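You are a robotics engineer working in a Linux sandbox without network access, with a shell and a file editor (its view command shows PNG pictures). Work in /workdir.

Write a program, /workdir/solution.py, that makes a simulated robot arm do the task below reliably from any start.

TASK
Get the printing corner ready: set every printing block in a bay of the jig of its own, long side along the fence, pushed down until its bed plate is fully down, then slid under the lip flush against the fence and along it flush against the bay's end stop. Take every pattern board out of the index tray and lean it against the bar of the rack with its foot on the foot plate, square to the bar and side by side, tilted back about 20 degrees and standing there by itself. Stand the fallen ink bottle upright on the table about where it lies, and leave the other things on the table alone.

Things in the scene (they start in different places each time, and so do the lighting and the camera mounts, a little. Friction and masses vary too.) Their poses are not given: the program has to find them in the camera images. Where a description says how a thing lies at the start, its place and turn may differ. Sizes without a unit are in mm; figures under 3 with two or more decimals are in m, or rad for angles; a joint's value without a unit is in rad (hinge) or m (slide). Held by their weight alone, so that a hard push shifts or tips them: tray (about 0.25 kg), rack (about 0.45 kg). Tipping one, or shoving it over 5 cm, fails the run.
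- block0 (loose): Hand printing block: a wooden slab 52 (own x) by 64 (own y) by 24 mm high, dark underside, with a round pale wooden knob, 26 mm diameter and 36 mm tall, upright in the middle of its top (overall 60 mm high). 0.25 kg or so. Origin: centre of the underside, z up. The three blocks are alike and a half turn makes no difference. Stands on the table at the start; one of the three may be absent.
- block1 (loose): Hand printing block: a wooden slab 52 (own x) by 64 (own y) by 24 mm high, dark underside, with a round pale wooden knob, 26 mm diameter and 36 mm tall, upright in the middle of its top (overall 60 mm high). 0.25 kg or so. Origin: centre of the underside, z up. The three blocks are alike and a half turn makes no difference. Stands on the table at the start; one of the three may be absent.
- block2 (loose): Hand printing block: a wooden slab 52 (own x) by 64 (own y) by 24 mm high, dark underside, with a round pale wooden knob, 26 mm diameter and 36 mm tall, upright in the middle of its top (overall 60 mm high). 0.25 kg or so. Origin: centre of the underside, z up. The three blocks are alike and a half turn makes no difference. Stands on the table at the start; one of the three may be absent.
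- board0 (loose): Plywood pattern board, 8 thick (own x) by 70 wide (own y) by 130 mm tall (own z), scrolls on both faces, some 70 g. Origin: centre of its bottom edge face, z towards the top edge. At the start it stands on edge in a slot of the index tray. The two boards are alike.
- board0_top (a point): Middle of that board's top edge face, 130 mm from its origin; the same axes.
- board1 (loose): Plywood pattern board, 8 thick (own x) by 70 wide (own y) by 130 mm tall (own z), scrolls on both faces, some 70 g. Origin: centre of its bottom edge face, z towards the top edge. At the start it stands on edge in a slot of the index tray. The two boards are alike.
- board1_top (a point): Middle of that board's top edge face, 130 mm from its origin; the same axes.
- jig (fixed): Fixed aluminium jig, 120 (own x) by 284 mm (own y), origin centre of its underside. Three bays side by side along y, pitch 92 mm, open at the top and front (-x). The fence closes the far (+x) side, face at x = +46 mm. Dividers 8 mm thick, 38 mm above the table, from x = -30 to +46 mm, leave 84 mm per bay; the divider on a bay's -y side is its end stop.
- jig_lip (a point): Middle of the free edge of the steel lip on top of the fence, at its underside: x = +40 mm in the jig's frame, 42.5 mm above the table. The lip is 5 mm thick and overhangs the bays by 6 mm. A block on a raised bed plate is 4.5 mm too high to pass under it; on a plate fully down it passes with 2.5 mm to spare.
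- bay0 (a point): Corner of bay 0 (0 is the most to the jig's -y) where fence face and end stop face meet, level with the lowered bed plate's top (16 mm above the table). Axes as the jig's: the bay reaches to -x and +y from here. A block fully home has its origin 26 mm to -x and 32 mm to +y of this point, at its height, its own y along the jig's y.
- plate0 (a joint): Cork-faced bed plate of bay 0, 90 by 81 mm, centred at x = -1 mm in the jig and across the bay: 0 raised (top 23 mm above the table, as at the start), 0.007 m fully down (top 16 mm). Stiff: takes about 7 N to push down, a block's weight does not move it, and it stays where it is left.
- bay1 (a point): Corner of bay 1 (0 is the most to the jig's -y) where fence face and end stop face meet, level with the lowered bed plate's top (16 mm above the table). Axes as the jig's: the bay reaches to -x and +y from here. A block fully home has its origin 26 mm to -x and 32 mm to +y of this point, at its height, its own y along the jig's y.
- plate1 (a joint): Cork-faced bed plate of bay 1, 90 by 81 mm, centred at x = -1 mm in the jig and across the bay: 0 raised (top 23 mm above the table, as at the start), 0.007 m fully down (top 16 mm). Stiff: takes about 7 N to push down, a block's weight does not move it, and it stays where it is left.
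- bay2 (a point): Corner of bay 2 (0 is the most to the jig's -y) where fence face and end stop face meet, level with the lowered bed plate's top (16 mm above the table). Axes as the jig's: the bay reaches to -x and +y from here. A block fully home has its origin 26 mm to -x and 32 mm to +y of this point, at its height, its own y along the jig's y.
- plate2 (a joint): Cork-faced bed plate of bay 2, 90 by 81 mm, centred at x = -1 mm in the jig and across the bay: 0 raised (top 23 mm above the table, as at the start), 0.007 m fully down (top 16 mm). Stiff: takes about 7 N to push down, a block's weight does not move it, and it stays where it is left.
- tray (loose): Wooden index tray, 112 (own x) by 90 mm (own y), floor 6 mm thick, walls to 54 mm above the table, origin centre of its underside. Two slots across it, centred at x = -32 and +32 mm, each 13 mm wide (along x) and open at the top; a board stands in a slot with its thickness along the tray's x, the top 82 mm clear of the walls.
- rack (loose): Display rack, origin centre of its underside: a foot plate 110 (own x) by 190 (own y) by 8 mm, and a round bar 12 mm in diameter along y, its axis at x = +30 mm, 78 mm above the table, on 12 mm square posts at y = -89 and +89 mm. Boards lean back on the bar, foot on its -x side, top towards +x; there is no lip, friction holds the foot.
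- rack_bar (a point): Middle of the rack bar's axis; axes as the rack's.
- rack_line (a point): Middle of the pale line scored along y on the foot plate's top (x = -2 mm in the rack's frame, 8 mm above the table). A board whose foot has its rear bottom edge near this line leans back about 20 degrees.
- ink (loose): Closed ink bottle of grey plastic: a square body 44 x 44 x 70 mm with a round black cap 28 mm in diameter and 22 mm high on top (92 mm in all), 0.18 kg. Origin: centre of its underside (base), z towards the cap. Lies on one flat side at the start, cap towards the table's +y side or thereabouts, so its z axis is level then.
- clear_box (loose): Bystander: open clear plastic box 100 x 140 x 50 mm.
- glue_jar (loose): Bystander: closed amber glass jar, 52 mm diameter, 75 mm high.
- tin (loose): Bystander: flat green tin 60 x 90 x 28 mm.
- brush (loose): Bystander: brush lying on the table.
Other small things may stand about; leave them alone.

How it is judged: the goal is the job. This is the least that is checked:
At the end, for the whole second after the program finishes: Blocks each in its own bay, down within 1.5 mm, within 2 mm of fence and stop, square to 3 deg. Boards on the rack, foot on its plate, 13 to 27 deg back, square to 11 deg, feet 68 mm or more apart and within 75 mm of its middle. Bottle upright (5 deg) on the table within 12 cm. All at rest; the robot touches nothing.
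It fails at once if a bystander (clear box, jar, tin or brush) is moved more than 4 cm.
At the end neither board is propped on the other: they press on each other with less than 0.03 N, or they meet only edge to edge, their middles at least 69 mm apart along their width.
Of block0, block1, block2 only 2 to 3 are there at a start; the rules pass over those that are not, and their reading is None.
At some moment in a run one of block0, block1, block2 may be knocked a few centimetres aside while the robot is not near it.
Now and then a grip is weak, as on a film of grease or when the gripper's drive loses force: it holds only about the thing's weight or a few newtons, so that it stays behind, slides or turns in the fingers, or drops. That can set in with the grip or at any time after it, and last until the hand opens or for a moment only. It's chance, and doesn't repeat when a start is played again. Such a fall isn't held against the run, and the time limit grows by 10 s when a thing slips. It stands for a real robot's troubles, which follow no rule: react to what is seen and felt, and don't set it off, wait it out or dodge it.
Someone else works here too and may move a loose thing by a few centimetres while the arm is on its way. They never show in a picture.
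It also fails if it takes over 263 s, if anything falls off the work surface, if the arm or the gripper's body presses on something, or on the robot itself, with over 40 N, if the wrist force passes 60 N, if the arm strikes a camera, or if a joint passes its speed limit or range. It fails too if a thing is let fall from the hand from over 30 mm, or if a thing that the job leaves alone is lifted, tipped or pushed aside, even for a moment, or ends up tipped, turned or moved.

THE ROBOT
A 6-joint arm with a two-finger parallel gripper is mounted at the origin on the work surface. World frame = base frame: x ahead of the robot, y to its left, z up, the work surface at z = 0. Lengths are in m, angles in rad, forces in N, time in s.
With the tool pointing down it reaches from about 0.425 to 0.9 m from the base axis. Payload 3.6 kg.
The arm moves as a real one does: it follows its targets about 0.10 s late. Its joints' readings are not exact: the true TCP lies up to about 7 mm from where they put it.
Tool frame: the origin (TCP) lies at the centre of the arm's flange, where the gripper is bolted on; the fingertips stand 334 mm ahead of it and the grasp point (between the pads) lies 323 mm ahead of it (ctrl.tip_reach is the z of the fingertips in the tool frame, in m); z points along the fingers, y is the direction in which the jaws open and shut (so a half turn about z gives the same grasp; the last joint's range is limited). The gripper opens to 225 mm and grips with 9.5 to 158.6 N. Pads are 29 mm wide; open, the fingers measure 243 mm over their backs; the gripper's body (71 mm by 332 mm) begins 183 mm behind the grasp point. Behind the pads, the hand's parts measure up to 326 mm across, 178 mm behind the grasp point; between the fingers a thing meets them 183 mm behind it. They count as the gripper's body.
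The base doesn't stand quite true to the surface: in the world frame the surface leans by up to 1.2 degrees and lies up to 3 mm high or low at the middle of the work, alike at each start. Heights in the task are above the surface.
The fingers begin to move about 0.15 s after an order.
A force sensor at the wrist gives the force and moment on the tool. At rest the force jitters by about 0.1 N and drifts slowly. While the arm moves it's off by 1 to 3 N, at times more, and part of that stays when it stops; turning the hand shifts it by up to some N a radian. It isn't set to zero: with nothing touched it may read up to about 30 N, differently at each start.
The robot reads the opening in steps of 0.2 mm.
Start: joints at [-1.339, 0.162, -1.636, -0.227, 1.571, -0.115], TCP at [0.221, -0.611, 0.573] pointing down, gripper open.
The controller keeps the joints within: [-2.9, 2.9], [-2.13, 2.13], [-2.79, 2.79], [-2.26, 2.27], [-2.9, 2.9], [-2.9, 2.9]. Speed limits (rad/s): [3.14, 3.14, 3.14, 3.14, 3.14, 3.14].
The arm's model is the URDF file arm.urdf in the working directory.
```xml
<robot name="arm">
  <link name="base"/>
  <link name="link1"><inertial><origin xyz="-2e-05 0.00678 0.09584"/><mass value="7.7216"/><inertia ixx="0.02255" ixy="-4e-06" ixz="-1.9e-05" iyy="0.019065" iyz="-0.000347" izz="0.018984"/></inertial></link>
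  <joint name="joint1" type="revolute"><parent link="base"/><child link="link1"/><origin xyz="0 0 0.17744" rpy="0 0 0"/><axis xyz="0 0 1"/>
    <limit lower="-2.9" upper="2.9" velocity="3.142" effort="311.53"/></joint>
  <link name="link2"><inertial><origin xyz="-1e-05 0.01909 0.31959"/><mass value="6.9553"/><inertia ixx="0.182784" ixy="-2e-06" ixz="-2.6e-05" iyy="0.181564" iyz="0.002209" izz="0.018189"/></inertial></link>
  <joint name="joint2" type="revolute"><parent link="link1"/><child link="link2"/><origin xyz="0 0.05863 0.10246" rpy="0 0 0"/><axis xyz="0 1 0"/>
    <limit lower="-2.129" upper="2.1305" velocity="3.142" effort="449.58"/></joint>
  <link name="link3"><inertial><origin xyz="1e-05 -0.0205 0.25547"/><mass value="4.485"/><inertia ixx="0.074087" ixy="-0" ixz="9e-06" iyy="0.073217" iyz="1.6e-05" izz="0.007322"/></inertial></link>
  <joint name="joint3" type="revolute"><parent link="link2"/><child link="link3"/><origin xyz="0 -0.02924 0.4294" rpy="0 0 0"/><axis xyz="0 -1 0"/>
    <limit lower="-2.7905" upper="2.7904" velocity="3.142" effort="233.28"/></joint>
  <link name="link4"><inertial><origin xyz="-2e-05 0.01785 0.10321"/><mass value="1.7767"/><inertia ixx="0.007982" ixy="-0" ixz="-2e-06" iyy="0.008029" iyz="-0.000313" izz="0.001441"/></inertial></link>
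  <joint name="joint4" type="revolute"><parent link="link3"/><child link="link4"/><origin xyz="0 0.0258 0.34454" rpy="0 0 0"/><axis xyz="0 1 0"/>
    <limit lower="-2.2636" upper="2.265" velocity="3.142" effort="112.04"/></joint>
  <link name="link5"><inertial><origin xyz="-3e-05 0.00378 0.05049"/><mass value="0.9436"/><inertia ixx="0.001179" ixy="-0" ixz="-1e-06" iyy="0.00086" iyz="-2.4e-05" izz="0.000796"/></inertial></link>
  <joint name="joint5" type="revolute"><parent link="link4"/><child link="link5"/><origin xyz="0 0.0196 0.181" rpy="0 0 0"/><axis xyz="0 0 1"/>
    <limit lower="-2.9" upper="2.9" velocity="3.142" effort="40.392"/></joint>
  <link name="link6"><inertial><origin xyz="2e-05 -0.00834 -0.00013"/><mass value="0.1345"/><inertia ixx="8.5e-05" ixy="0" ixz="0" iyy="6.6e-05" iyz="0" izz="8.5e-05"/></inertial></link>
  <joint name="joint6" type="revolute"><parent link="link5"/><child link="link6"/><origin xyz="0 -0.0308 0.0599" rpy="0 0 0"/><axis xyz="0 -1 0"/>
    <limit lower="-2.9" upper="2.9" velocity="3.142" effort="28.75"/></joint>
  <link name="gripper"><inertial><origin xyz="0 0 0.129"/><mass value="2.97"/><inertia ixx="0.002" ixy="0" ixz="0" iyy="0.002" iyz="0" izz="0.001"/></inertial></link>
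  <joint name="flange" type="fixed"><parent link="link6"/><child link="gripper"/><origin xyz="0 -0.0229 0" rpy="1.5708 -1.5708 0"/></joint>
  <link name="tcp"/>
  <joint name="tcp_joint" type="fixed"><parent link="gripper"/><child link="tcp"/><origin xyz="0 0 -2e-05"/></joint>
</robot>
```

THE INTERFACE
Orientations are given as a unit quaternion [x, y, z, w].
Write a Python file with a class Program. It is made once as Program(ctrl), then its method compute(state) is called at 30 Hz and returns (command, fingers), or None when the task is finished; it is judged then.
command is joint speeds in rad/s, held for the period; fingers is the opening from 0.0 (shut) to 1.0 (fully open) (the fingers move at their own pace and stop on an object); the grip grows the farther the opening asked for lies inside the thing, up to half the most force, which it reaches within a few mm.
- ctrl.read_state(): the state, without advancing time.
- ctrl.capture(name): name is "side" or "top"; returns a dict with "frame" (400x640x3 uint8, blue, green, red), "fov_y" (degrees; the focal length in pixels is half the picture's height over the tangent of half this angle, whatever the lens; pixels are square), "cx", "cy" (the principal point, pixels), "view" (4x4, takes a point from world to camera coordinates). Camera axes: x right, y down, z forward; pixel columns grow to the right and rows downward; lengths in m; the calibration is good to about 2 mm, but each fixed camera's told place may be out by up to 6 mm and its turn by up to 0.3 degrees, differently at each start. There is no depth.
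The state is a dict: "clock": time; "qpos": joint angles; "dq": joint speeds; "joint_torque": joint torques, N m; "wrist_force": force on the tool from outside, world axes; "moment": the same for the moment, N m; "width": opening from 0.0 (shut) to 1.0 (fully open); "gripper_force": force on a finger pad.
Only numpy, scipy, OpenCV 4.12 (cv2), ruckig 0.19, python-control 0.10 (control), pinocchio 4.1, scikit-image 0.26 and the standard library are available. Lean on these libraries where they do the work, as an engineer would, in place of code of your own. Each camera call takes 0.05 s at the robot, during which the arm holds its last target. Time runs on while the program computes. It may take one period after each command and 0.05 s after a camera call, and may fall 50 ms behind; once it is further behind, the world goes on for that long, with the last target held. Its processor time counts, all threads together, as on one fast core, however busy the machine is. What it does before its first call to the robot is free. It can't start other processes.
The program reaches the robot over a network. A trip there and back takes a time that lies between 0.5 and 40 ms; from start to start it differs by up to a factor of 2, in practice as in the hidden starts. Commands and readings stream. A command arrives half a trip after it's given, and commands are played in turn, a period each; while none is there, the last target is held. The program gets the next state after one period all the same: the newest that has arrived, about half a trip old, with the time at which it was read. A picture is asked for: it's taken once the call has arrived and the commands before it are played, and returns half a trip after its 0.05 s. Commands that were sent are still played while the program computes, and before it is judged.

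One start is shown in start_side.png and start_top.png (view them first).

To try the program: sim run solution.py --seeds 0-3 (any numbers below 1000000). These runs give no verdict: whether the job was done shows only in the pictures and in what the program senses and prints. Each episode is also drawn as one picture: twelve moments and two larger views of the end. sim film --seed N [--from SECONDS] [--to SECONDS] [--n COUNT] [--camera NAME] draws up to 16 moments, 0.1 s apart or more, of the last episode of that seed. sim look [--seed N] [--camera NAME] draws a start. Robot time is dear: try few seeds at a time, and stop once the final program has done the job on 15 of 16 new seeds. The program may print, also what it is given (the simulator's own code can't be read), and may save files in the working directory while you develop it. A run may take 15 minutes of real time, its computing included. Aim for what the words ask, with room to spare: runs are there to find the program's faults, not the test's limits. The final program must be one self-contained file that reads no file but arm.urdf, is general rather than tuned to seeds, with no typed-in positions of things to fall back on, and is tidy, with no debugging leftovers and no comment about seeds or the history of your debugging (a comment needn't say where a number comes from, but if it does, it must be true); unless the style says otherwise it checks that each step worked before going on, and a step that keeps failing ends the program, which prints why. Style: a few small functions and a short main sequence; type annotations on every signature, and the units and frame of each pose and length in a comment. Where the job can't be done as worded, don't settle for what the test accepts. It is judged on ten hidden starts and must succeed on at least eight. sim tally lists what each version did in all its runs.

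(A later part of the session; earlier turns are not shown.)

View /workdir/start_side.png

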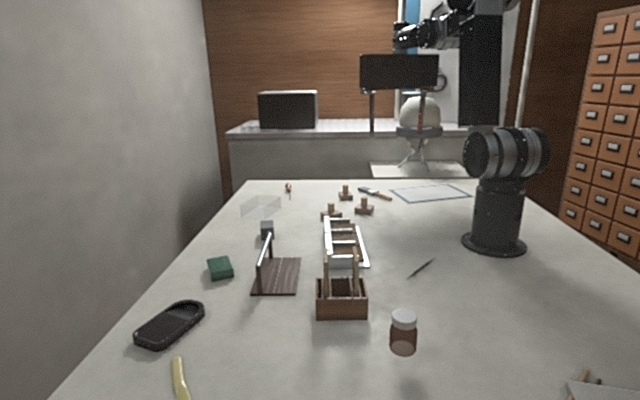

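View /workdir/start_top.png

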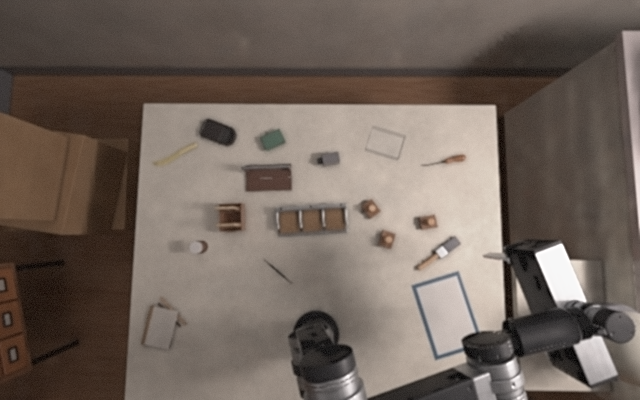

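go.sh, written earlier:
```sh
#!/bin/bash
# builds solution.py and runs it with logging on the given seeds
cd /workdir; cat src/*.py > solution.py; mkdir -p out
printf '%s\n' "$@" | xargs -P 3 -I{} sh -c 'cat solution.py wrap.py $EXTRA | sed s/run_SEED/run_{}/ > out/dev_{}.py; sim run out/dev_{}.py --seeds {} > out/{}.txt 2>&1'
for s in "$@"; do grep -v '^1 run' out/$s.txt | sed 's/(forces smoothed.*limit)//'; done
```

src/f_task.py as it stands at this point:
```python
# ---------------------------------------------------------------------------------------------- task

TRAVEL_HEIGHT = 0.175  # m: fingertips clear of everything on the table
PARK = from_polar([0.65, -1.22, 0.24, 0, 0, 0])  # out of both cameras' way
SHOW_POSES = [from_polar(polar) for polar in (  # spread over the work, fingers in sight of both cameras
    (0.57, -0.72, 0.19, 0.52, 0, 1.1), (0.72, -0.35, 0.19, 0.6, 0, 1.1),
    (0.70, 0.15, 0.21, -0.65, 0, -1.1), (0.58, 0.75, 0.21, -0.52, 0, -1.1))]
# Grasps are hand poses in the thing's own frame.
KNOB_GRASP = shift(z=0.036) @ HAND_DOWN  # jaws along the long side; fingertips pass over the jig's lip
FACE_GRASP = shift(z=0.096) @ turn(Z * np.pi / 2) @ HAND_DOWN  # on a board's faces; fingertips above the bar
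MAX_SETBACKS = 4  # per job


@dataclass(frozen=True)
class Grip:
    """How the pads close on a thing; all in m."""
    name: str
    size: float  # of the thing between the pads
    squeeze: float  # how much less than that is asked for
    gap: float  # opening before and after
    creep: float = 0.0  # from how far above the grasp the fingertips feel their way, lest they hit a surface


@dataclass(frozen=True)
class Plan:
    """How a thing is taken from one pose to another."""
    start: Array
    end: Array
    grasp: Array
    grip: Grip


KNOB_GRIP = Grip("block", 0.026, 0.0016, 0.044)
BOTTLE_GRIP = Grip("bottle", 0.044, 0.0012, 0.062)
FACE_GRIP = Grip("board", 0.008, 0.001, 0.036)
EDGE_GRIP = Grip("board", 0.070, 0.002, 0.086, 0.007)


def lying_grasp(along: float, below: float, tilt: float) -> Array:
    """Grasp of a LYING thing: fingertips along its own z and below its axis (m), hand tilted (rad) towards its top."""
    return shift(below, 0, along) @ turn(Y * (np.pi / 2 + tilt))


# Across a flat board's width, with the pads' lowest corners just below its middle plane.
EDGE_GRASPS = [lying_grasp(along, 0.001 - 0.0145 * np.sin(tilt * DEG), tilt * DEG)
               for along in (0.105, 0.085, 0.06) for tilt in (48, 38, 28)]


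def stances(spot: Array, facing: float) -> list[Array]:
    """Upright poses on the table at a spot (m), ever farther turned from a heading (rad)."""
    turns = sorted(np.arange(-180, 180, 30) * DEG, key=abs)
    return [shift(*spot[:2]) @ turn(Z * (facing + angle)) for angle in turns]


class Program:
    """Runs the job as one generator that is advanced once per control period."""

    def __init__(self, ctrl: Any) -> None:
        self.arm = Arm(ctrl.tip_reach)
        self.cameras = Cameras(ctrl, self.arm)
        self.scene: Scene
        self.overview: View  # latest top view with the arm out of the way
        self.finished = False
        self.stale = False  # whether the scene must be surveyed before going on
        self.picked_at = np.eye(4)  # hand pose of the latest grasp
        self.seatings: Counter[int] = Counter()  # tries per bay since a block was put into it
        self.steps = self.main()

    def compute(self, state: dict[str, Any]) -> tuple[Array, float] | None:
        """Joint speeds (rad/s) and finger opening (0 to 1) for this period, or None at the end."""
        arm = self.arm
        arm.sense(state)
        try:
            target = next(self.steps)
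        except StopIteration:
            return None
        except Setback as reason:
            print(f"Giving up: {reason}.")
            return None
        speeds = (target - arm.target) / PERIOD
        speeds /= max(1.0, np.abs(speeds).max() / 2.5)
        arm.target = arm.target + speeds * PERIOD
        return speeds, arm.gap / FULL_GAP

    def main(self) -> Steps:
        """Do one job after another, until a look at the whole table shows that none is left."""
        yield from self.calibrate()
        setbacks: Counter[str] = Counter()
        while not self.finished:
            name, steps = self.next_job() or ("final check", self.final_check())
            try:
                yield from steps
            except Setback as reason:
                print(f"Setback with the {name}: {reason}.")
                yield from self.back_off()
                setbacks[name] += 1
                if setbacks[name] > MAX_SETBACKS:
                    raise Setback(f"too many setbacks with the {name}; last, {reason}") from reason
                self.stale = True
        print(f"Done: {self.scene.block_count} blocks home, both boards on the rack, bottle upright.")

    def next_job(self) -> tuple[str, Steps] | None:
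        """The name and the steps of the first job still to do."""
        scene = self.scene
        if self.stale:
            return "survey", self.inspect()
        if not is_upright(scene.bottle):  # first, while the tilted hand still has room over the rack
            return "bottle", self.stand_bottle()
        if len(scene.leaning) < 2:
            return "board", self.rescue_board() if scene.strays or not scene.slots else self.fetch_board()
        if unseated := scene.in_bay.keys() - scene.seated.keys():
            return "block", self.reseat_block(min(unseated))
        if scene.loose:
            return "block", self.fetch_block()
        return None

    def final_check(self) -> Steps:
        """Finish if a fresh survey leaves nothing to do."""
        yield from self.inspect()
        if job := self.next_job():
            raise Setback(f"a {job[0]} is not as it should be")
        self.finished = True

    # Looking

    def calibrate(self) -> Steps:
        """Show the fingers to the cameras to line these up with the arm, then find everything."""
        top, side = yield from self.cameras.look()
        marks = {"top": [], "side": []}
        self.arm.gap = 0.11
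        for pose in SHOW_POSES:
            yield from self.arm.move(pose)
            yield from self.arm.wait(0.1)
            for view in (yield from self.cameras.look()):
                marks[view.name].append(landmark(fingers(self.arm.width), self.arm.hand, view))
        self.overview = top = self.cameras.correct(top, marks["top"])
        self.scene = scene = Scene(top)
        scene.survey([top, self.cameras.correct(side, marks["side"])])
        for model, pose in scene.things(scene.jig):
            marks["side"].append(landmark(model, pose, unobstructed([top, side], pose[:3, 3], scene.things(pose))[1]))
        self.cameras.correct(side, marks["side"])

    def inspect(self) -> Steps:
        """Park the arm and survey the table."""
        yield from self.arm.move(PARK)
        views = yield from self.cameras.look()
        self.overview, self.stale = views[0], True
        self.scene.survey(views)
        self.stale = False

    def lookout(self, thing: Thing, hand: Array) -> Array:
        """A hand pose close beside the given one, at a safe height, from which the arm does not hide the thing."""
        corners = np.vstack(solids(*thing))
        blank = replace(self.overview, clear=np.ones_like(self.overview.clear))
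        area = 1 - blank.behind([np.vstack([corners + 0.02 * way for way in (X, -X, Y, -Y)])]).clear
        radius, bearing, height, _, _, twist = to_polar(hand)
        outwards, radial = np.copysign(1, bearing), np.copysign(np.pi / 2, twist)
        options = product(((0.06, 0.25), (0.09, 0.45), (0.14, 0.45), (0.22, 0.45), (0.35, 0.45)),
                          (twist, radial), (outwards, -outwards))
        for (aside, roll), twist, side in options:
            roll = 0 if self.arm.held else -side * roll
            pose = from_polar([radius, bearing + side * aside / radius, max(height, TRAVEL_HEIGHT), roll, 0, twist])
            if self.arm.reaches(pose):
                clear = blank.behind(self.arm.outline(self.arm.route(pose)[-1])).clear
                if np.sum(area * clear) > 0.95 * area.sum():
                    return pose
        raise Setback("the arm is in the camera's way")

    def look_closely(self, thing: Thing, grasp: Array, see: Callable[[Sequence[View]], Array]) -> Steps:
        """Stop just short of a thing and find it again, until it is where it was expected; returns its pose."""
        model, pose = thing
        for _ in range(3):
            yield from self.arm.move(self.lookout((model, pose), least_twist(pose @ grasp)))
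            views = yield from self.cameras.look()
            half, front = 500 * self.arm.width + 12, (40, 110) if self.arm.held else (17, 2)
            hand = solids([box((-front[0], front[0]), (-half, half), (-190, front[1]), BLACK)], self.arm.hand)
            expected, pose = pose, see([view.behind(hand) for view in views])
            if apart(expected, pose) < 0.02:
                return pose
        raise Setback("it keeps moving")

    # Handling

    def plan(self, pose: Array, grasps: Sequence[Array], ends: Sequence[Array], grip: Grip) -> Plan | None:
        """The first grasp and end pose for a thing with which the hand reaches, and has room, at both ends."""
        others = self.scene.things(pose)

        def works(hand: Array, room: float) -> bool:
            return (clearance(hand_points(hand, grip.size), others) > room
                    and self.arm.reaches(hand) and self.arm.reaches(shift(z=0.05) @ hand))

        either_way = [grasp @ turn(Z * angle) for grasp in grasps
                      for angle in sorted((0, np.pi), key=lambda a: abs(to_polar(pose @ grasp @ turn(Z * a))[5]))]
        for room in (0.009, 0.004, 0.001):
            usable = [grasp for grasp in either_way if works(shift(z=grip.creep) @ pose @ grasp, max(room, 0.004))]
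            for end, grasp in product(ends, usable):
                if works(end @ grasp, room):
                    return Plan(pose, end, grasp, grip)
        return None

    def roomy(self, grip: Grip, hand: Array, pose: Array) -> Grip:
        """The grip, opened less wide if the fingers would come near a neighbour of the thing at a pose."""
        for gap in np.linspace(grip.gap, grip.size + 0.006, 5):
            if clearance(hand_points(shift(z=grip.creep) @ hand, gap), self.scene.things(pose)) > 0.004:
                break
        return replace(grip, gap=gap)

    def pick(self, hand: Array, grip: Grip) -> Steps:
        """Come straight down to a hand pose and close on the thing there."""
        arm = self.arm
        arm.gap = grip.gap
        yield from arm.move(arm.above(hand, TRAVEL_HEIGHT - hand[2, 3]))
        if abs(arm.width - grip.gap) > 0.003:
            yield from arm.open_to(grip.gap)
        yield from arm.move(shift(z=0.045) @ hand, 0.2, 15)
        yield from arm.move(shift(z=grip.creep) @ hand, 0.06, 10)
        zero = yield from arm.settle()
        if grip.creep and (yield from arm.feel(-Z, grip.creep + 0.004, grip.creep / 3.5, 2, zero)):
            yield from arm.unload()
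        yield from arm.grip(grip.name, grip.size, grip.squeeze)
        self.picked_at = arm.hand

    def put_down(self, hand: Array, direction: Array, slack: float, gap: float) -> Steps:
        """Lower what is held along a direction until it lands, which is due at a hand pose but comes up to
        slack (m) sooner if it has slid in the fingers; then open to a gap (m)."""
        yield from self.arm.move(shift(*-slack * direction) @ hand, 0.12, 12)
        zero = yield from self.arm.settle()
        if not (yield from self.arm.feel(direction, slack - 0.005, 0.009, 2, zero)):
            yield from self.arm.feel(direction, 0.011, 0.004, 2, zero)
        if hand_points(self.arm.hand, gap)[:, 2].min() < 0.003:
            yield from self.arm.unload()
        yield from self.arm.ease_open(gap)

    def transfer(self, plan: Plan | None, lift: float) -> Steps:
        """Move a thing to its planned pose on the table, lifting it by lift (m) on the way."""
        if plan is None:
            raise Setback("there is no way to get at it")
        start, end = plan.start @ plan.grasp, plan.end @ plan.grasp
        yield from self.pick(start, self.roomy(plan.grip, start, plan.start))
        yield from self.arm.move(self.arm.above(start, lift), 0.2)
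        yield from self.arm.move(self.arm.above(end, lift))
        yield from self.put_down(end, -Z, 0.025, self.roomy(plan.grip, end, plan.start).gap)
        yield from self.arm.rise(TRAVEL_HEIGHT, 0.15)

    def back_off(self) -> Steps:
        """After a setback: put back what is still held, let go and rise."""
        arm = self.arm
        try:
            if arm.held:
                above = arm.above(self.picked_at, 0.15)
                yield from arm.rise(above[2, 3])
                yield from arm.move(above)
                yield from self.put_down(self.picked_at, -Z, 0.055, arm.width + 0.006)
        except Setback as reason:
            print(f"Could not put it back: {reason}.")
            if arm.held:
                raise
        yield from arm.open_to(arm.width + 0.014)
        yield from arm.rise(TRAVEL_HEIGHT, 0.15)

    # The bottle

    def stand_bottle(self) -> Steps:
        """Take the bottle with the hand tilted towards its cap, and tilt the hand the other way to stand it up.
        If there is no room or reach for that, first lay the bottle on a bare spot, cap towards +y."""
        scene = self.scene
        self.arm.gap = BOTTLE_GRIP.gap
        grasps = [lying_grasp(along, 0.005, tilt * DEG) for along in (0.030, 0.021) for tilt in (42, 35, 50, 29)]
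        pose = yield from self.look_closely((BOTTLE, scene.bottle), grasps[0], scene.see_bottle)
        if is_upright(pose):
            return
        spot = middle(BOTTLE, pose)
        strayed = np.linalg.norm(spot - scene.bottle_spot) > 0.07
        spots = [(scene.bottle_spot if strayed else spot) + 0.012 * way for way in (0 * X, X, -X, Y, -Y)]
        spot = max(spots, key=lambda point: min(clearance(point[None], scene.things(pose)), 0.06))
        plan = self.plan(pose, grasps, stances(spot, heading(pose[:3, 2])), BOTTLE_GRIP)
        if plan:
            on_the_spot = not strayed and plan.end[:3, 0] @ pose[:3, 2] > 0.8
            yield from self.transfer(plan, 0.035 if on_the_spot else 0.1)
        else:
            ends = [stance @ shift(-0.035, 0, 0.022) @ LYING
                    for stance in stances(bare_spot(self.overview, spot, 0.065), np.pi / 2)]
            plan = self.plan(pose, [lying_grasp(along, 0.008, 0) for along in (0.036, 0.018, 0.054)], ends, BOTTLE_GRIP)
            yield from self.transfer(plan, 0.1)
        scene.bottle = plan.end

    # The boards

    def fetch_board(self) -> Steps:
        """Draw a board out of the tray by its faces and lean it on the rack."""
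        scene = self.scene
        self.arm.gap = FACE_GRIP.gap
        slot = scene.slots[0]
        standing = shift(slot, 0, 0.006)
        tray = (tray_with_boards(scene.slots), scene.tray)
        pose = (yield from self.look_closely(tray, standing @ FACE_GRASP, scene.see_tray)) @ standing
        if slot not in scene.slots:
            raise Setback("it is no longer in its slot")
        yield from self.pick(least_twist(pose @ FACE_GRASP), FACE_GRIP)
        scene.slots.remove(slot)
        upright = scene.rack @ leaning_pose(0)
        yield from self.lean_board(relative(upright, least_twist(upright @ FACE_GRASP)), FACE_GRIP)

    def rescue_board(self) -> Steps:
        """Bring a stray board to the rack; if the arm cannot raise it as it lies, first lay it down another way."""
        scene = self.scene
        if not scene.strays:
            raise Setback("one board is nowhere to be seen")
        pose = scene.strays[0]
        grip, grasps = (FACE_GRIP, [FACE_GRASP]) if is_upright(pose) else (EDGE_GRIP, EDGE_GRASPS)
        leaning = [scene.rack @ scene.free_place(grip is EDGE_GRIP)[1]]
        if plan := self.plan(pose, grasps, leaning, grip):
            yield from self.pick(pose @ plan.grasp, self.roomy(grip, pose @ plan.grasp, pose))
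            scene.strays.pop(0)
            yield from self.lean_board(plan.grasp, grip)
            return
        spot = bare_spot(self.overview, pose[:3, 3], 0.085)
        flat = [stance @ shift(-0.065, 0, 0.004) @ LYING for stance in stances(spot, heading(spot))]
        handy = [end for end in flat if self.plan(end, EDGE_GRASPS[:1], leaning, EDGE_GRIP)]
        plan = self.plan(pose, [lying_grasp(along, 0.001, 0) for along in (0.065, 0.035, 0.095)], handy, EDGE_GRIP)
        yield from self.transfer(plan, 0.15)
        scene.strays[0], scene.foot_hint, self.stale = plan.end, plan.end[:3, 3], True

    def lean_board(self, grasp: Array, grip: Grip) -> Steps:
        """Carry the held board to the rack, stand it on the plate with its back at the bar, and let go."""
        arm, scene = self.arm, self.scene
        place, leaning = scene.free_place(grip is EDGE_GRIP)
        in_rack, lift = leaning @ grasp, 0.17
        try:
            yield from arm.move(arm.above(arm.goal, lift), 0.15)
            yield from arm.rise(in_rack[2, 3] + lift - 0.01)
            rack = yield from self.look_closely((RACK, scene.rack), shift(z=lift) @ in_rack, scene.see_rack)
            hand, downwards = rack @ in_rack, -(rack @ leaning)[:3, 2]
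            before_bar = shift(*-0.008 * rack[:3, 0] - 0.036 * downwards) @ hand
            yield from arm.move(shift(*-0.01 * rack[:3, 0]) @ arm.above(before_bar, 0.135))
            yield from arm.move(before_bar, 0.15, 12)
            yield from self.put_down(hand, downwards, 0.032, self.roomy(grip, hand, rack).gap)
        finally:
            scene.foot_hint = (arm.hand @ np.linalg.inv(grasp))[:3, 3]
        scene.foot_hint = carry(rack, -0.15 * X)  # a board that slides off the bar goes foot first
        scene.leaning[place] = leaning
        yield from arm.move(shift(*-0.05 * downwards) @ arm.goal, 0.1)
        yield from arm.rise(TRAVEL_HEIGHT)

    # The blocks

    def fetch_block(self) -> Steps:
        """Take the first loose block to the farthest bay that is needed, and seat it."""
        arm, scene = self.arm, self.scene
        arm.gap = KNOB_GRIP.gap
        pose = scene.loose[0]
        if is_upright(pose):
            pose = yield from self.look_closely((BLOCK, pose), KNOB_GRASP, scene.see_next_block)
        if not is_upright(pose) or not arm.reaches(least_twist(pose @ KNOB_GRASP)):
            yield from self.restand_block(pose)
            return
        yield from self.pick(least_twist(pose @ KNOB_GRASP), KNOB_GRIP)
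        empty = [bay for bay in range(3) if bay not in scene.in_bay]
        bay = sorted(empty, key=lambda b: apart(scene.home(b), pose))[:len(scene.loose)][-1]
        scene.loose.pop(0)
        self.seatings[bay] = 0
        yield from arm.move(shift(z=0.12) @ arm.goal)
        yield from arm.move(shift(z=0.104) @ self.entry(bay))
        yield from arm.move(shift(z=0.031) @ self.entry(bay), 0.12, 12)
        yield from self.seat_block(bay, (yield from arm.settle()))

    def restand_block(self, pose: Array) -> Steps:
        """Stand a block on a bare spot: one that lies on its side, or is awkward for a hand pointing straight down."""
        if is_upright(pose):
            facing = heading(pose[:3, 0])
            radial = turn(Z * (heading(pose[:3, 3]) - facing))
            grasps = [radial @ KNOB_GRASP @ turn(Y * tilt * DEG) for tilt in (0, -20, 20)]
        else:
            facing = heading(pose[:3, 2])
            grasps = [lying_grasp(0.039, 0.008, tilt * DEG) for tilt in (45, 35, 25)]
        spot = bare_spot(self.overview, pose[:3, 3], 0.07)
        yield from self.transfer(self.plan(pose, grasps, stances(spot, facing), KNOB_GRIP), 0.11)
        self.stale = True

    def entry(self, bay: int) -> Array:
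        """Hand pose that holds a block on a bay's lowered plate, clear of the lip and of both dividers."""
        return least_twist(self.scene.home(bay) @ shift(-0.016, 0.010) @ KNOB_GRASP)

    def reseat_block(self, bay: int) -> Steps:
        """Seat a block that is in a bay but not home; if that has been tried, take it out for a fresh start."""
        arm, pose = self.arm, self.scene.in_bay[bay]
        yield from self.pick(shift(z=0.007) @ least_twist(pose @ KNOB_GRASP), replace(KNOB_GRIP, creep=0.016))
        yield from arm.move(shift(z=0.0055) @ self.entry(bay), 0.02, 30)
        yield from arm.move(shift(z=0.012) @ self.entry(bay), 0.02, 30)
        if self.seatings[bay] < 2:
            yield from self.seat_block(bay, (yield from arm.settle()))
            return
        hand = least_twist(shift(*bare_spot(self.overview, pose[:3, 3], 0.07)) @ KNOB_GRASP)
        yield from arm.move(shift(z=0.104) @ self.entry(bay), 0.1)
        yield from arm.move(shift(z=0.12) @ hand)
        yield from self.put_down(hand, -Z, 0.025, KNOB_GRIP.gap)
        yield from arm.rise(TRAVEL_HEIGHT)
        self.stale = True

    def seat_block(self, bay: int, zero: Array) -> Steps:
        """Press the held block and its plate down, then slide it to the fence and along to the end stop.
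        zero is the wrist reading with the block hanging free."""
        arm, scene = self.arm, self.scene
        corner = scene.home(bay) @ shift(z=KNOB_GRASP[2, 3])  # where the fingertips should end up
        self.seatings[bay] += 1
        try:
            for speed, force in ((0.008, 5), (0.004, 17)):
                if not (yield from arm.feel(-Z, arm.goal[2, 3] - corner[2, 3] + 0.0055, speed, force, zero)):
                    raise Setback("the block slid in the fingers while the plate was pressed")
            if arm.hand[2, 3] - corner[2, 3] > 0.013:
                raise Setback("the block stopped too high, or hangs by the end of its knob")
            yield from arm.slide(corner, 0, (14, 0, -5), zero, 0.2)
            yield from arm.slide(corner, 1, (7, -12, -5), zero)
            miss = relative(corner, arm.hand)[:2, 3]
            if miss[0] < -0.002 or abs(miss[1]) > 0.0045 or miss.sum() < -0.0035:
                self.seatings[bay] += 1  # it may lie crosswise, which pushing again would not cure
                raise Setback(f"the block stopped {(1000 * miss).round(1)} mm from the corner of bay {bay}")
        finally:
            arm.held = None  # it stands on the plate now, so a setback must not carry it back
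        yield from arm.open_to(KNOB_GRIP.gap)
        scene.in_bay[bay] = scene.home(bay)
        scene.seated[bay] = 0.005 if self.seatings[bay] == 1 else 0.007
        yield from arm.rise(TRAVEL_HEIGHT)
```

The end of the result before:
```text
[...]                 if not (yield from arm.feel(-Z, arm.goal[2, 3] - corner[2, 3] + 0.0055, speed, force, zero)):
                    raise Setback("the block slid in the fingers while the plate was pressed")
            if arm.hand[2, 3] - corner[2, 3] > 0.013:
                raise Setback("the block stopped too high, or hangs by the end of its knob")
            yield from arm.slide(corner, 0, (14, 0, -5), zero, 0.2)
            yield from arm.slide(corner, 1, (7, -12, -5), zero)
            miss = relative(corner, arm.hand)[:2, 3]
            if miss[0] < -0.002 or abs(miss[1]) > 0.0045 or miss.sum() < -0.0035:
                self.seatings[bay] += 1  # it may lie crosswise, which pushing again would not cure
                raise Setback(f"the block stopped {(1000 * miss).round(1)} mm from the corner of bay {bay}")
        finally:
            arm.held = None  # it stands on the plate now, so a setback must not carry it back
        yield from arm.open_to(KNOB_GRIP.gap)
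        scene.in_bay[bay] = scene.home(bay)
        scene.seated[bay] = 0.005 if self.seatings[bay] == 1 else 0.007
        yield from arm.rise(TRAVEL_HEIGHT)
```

```bash
cd /workdir && python - <<'E'
import re
p='src/f_task.py'; s=open(p).read()
s=s.replace('''        scene.survey([top, self.cameras.correct(side, marks["side"])])
''','''        try:
            scene.survey([top, self.cameras.correct(side, marks["side"])])
        except Setback as reason:
            print(f"Setback with the first survey: {reason}.")
            self.stale = True
''')
open(p,'w').write(s)
E
./go.sh 0 10 11; cat dev.py plot.py end.py; ls data
```

```text
seed 0: ran (113.08 s, 2.96 s of it while the program computed)
  peaks : {'wrist_N': 30.95, 'joint_speed': 0.67}; upsets: ['block1 knocked at 46.3 s']
  printed:
    [24.3] landed [0.  0.1 3.3]
    [43.1] landed [-0.3 -0.1 -1.6]
    [61.4] landed [-0.3 -0.1 -1.5]
    [84.2] corner [-1.2 -1.2  0.7] yaw 2.9
    [108.0] corner [ 0.3 -1.5  0.6] yaw 4.3
    [111.0] survey: bottle up True | slots [] strays 0 lean [([-6.0, 35.0], [-2.5, 18.7]), ([-6.0, -43.0], [-2.5, 20.3])] | loose 0 bays {0: [2.0, -0.1], 1: [1.6, 0.0]}
    [111.0] Done: 2 blocks home, both boards on the rack, bottle upright.
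seed 0 drawn, picture: /workdir/pics/film_73_0.png
seed 10: ran (75.79 s, 9.07 s of it while the program computed)
  peaks : {'wrist_N': 6.49, 'joint_speed': 0.69}; upsets: ['block1 knocked at 15.7 s']
  printed:
    [24.3] landed [-0.  -0.1  4.6]
    [35.6] Setback with the board: no firm grip on the board, with the pads 68.2 mm apart.
    [39.1] survey: bottle up True | slots [-0.032] strays 1 lean [] | loose 3 bays {}
    [39.1] Setback with the board: there is no way to get at it.
    [41.9] survey: bottle up True | slots [-0.032] strays 1 lean [] | loose 3 bays {}
    [53.5] Setback with the board: no firm grip on the board, with the pads 68.2 mm apart.
    [57.0] survey: bottle up True | slots [-0.032] strays 1 lean [] | loose 3 bays {}
    [68.6] Setback with the board: no firm grip on the board, with the pads 68.2 mm apart.
    [72.2] survey: bottle up True | slots [-0.032] strays 1 lean [] | loose 3 bays {}
    [72.2] Setback with the board: there is no way to get at it.
    [74.5] Giving up: too many setbacks with the board; last, there is no way to get at it.
seed 10 drawn, picture: /workdir/pics/film_72_10.png
seed 11: ran (67.55 s, 5.67 s of it while the program computed)
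  peaks : {'wrist_N': 6.13, 'joint_speed': 0.69}; upsets: ['block2 knocked at 22.5 s']
  printed:
    [23.4] landed [-0.  -0.2  4.8]
    [26.6] Setback with the board: it is no longer in its slot.
    [30.6] survey: bottle up True | slots [0.032, -0.032] strays 0 lean [] | loose 2 bays {}
    [34.6] Setback with the board: it is no longer in its slot.
    [38.6] survey: bottle up True | slots [-0.032] strays 1 lean [] | loose 2 bays {}
    [49.7] Setback with the board: no firm grip on the board, with the pads 68.2 mm apart.
    [53.3] survey: bottle up True | slots [0.032, -0.032] strays 0 lean [] | loose 2 bays {}
    [57.4] Setback with the board: it is no longer in its slot.
    [61.4] survey: bottle up True | slots [0.032, -0.032] strays 0 lean [] | loose 2 bays {}
    [65.4] Setback with the board: it is no longer in its slot.
    [66.2] Giving up: too many setbacks with the board; last, it is no longer in its slot.
seed 11 drawn, picture: /workdir/pics/film_71_11.png
import os; os.environ['OPENBLAS_NUM_THREADS']='1'
import pickle,time,glob
exec(''.join(open(f).read() for f in sorted(glob.glob('src/*.py'))))
np.set_printoptions(precision=2,suppress=True,linewidth=190)
def mkview(name,cs,T=shift(0,0,-.002)):
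    c=cs[0];fr=np.mean([x['frame'] for x in cs],0).astype('f')
    v=View(name,fr,200/np.tan(np.radians(c['fov_y']/2)),np.array([c['cx'],c['cy']]),c['view']@T,np.ones((400,640),'f'))
    g=np.mgrid[.3:.9:20j,-.5:.5:30j,0:1].reshape(3,-1).T
    return replace(v,image=to_features(fr,v.project(g)))
def toimg(v): return np.clip(cv2.transform(v.image,np.linalg.inv(FEATURES))*170,0,255).astype(np.uint8)
def overlay(v,model,pose,size=240,txt='',px=None):
    pts=np.vstack(solids(model,pose));u=v.project(pts);c=(u.min(0)+u.max(0))/2;k=size/(px or (np.ptp(u,axis=0).max()+16))
    M=np.array([[k,0,size/2-k*c[0]],[0,k,size/2-k*c[1]]]);im=toimg(v);im[v.clear==0,0]=200;im=cv2.warpAffine(im,M,(size,size),flags=cv2.INTER_CUBIC)
    eye=(v.eye-pose[:3,3])@pose[:3,:3]
    for p in model:
        q=((v.project(carry(pose,p.corners))@M[:,:2].T+M[:,2])*16).astype(np.int32)
        for i,f in enumerate(p.faces):
            if p.normals[i]@(eye-p.corners[f[0]])>0 and (len(p.faces)<8 or i<2): cv2.polylines(im,[q[f]],True,(0,255,0),1,cv2.LINE_8,4)
    cv2.putText(im,txt,(2,14),0,.5,(255,0,0),1,cv2.LINE_AA);return im
def sheet(ims,n,fn):
    ims=ims+[ims[0]*0]*(-len(ims)%n);cv2.imwrite(fn,np.vstack([np.hstack(ims[i:i+n]) for i in range(0,len(ims),n)]))
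from dev import *
import sys
def load(s):
    f=open(f'data/run_{s}.pkl','rb');L=[]
    while 1:
        try:L.append(pickle.load(f))
        except Exception: return [x for x in L if x[0]=='st'],[x for x in L if x[0]=='shot']
def view_of(x):
    a=Arm(.3341);a.sense(x[3])
    class C:
        def capture(s,n): return x[2]
    c=Cameras(C(),a);c.correction[x[1]]=x[4];return c.take(x[1])
if __name__=='__main__':
    import matplotlib; matplotlib.use('Agg'); import matplotlib.pyplot as plt
    L,S=load(sys.argv[1]);t0,t1=map(float,sys.argv[2:4]);L=[l for l in L if t0<=l[1]['clock']<=t1];A=Arm(.3341)
    g=lambda k:np.array([l[1][k] for l in L]);t=g('clock');pm=np.array([A.forward(q)[:3,3] for q in g('qpos')]);pc=np.array([A.forward(l[2])[:3,3] for l in L])
    fig,a=plt.subplots(6,1,figsize=(18,13),sharex=True)
    a[0].plot(t,(pm-pc)*1e3);a[0].set_ylim(-4,4);a[1].plot(t,g('wrist_force')-g('wrist_force')[0]);a[2].plot(t,g('moment')[:,2]);a[3].plot(t,g('width')*225,t,[l[3]*1e3 for l in L]);a[4].plot(t,g('gripper_force'));a[5].plot(t,pm[:,2]*1e3)
    for x,n in zip(a,'err F Mz width grip z'.split()):x.grid();x.set_ylabel(n)
    plt.tight_layout();plt.savefig('pics/p.png',dpi=80)
from plot import *
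rows=[]
for s in sys.argv[1:]:
    L,S=load(s);t=[x for x in S if x[1]=='top'][-1][2]['frame'];d=[x for x in S if x[1]=='side'][-1][2]['frame']
    k=3.3 if len(sys.argv)<5 else 1.7
    im=cv2.resize(np.hstack([t[110:290,170:460],d[165:345,180:470]]),None,fx=k,fy=k,interpolation=cv2.INTER_CUBIC);cv2.putText(im,s,(5,25),0,.8,(0,255,0),2);rows.append(im)
sheet(rows,1 if len(rows)<4 else 2,'pics/e.png')
e1_0.pkl
e1_1.pkl
e2_0.pkl
e2_5.pkl
e2_6.pkl
run_0.pkl
run_1.pkl
run_10.pkl
run_100.pkl
run_101.pkl
run_102.pkl
run_103.pkl
run_104.pkl
run_105.pkl
run_106.pkl
run_106x.pkl
run_107.pkl
run_107x.pkl
run_108.pkl
run_108x.pkl
run_11.pkl
run_110.pkl
run_110x.pkl
run_111.pkl
run_111x.pkl
run_12.pkl
run_12a.pkl
run_13.pkl
run_13a.pkl
run_14.pkl
run_14a.pkl
run_14b.pkl
run_1a.pkl
run_20.pkl
run_20a.pkl
run_22.pkl
run_22a.pkl
run_3.pkl
run_3a.pkl
run_6.pkl
run_6a.pkl
run_7.pkl
run_7a.pkl
s0.pkl
s1.pkl
s10.pkl
s11.pkl
s12.pkl
s13.pkl
s14.pkl
s15.pkl
s16.pkl
s17.pkl
s18.pkl
s19.pkl
s2.pkl
s20.pkl
s21.pkl
s22.pkl
s23.pkl
s3.pkl
s4.pkl
s5.pkl
s6.pkl
s7.pkl
s8.pkl
s9.pkl
```

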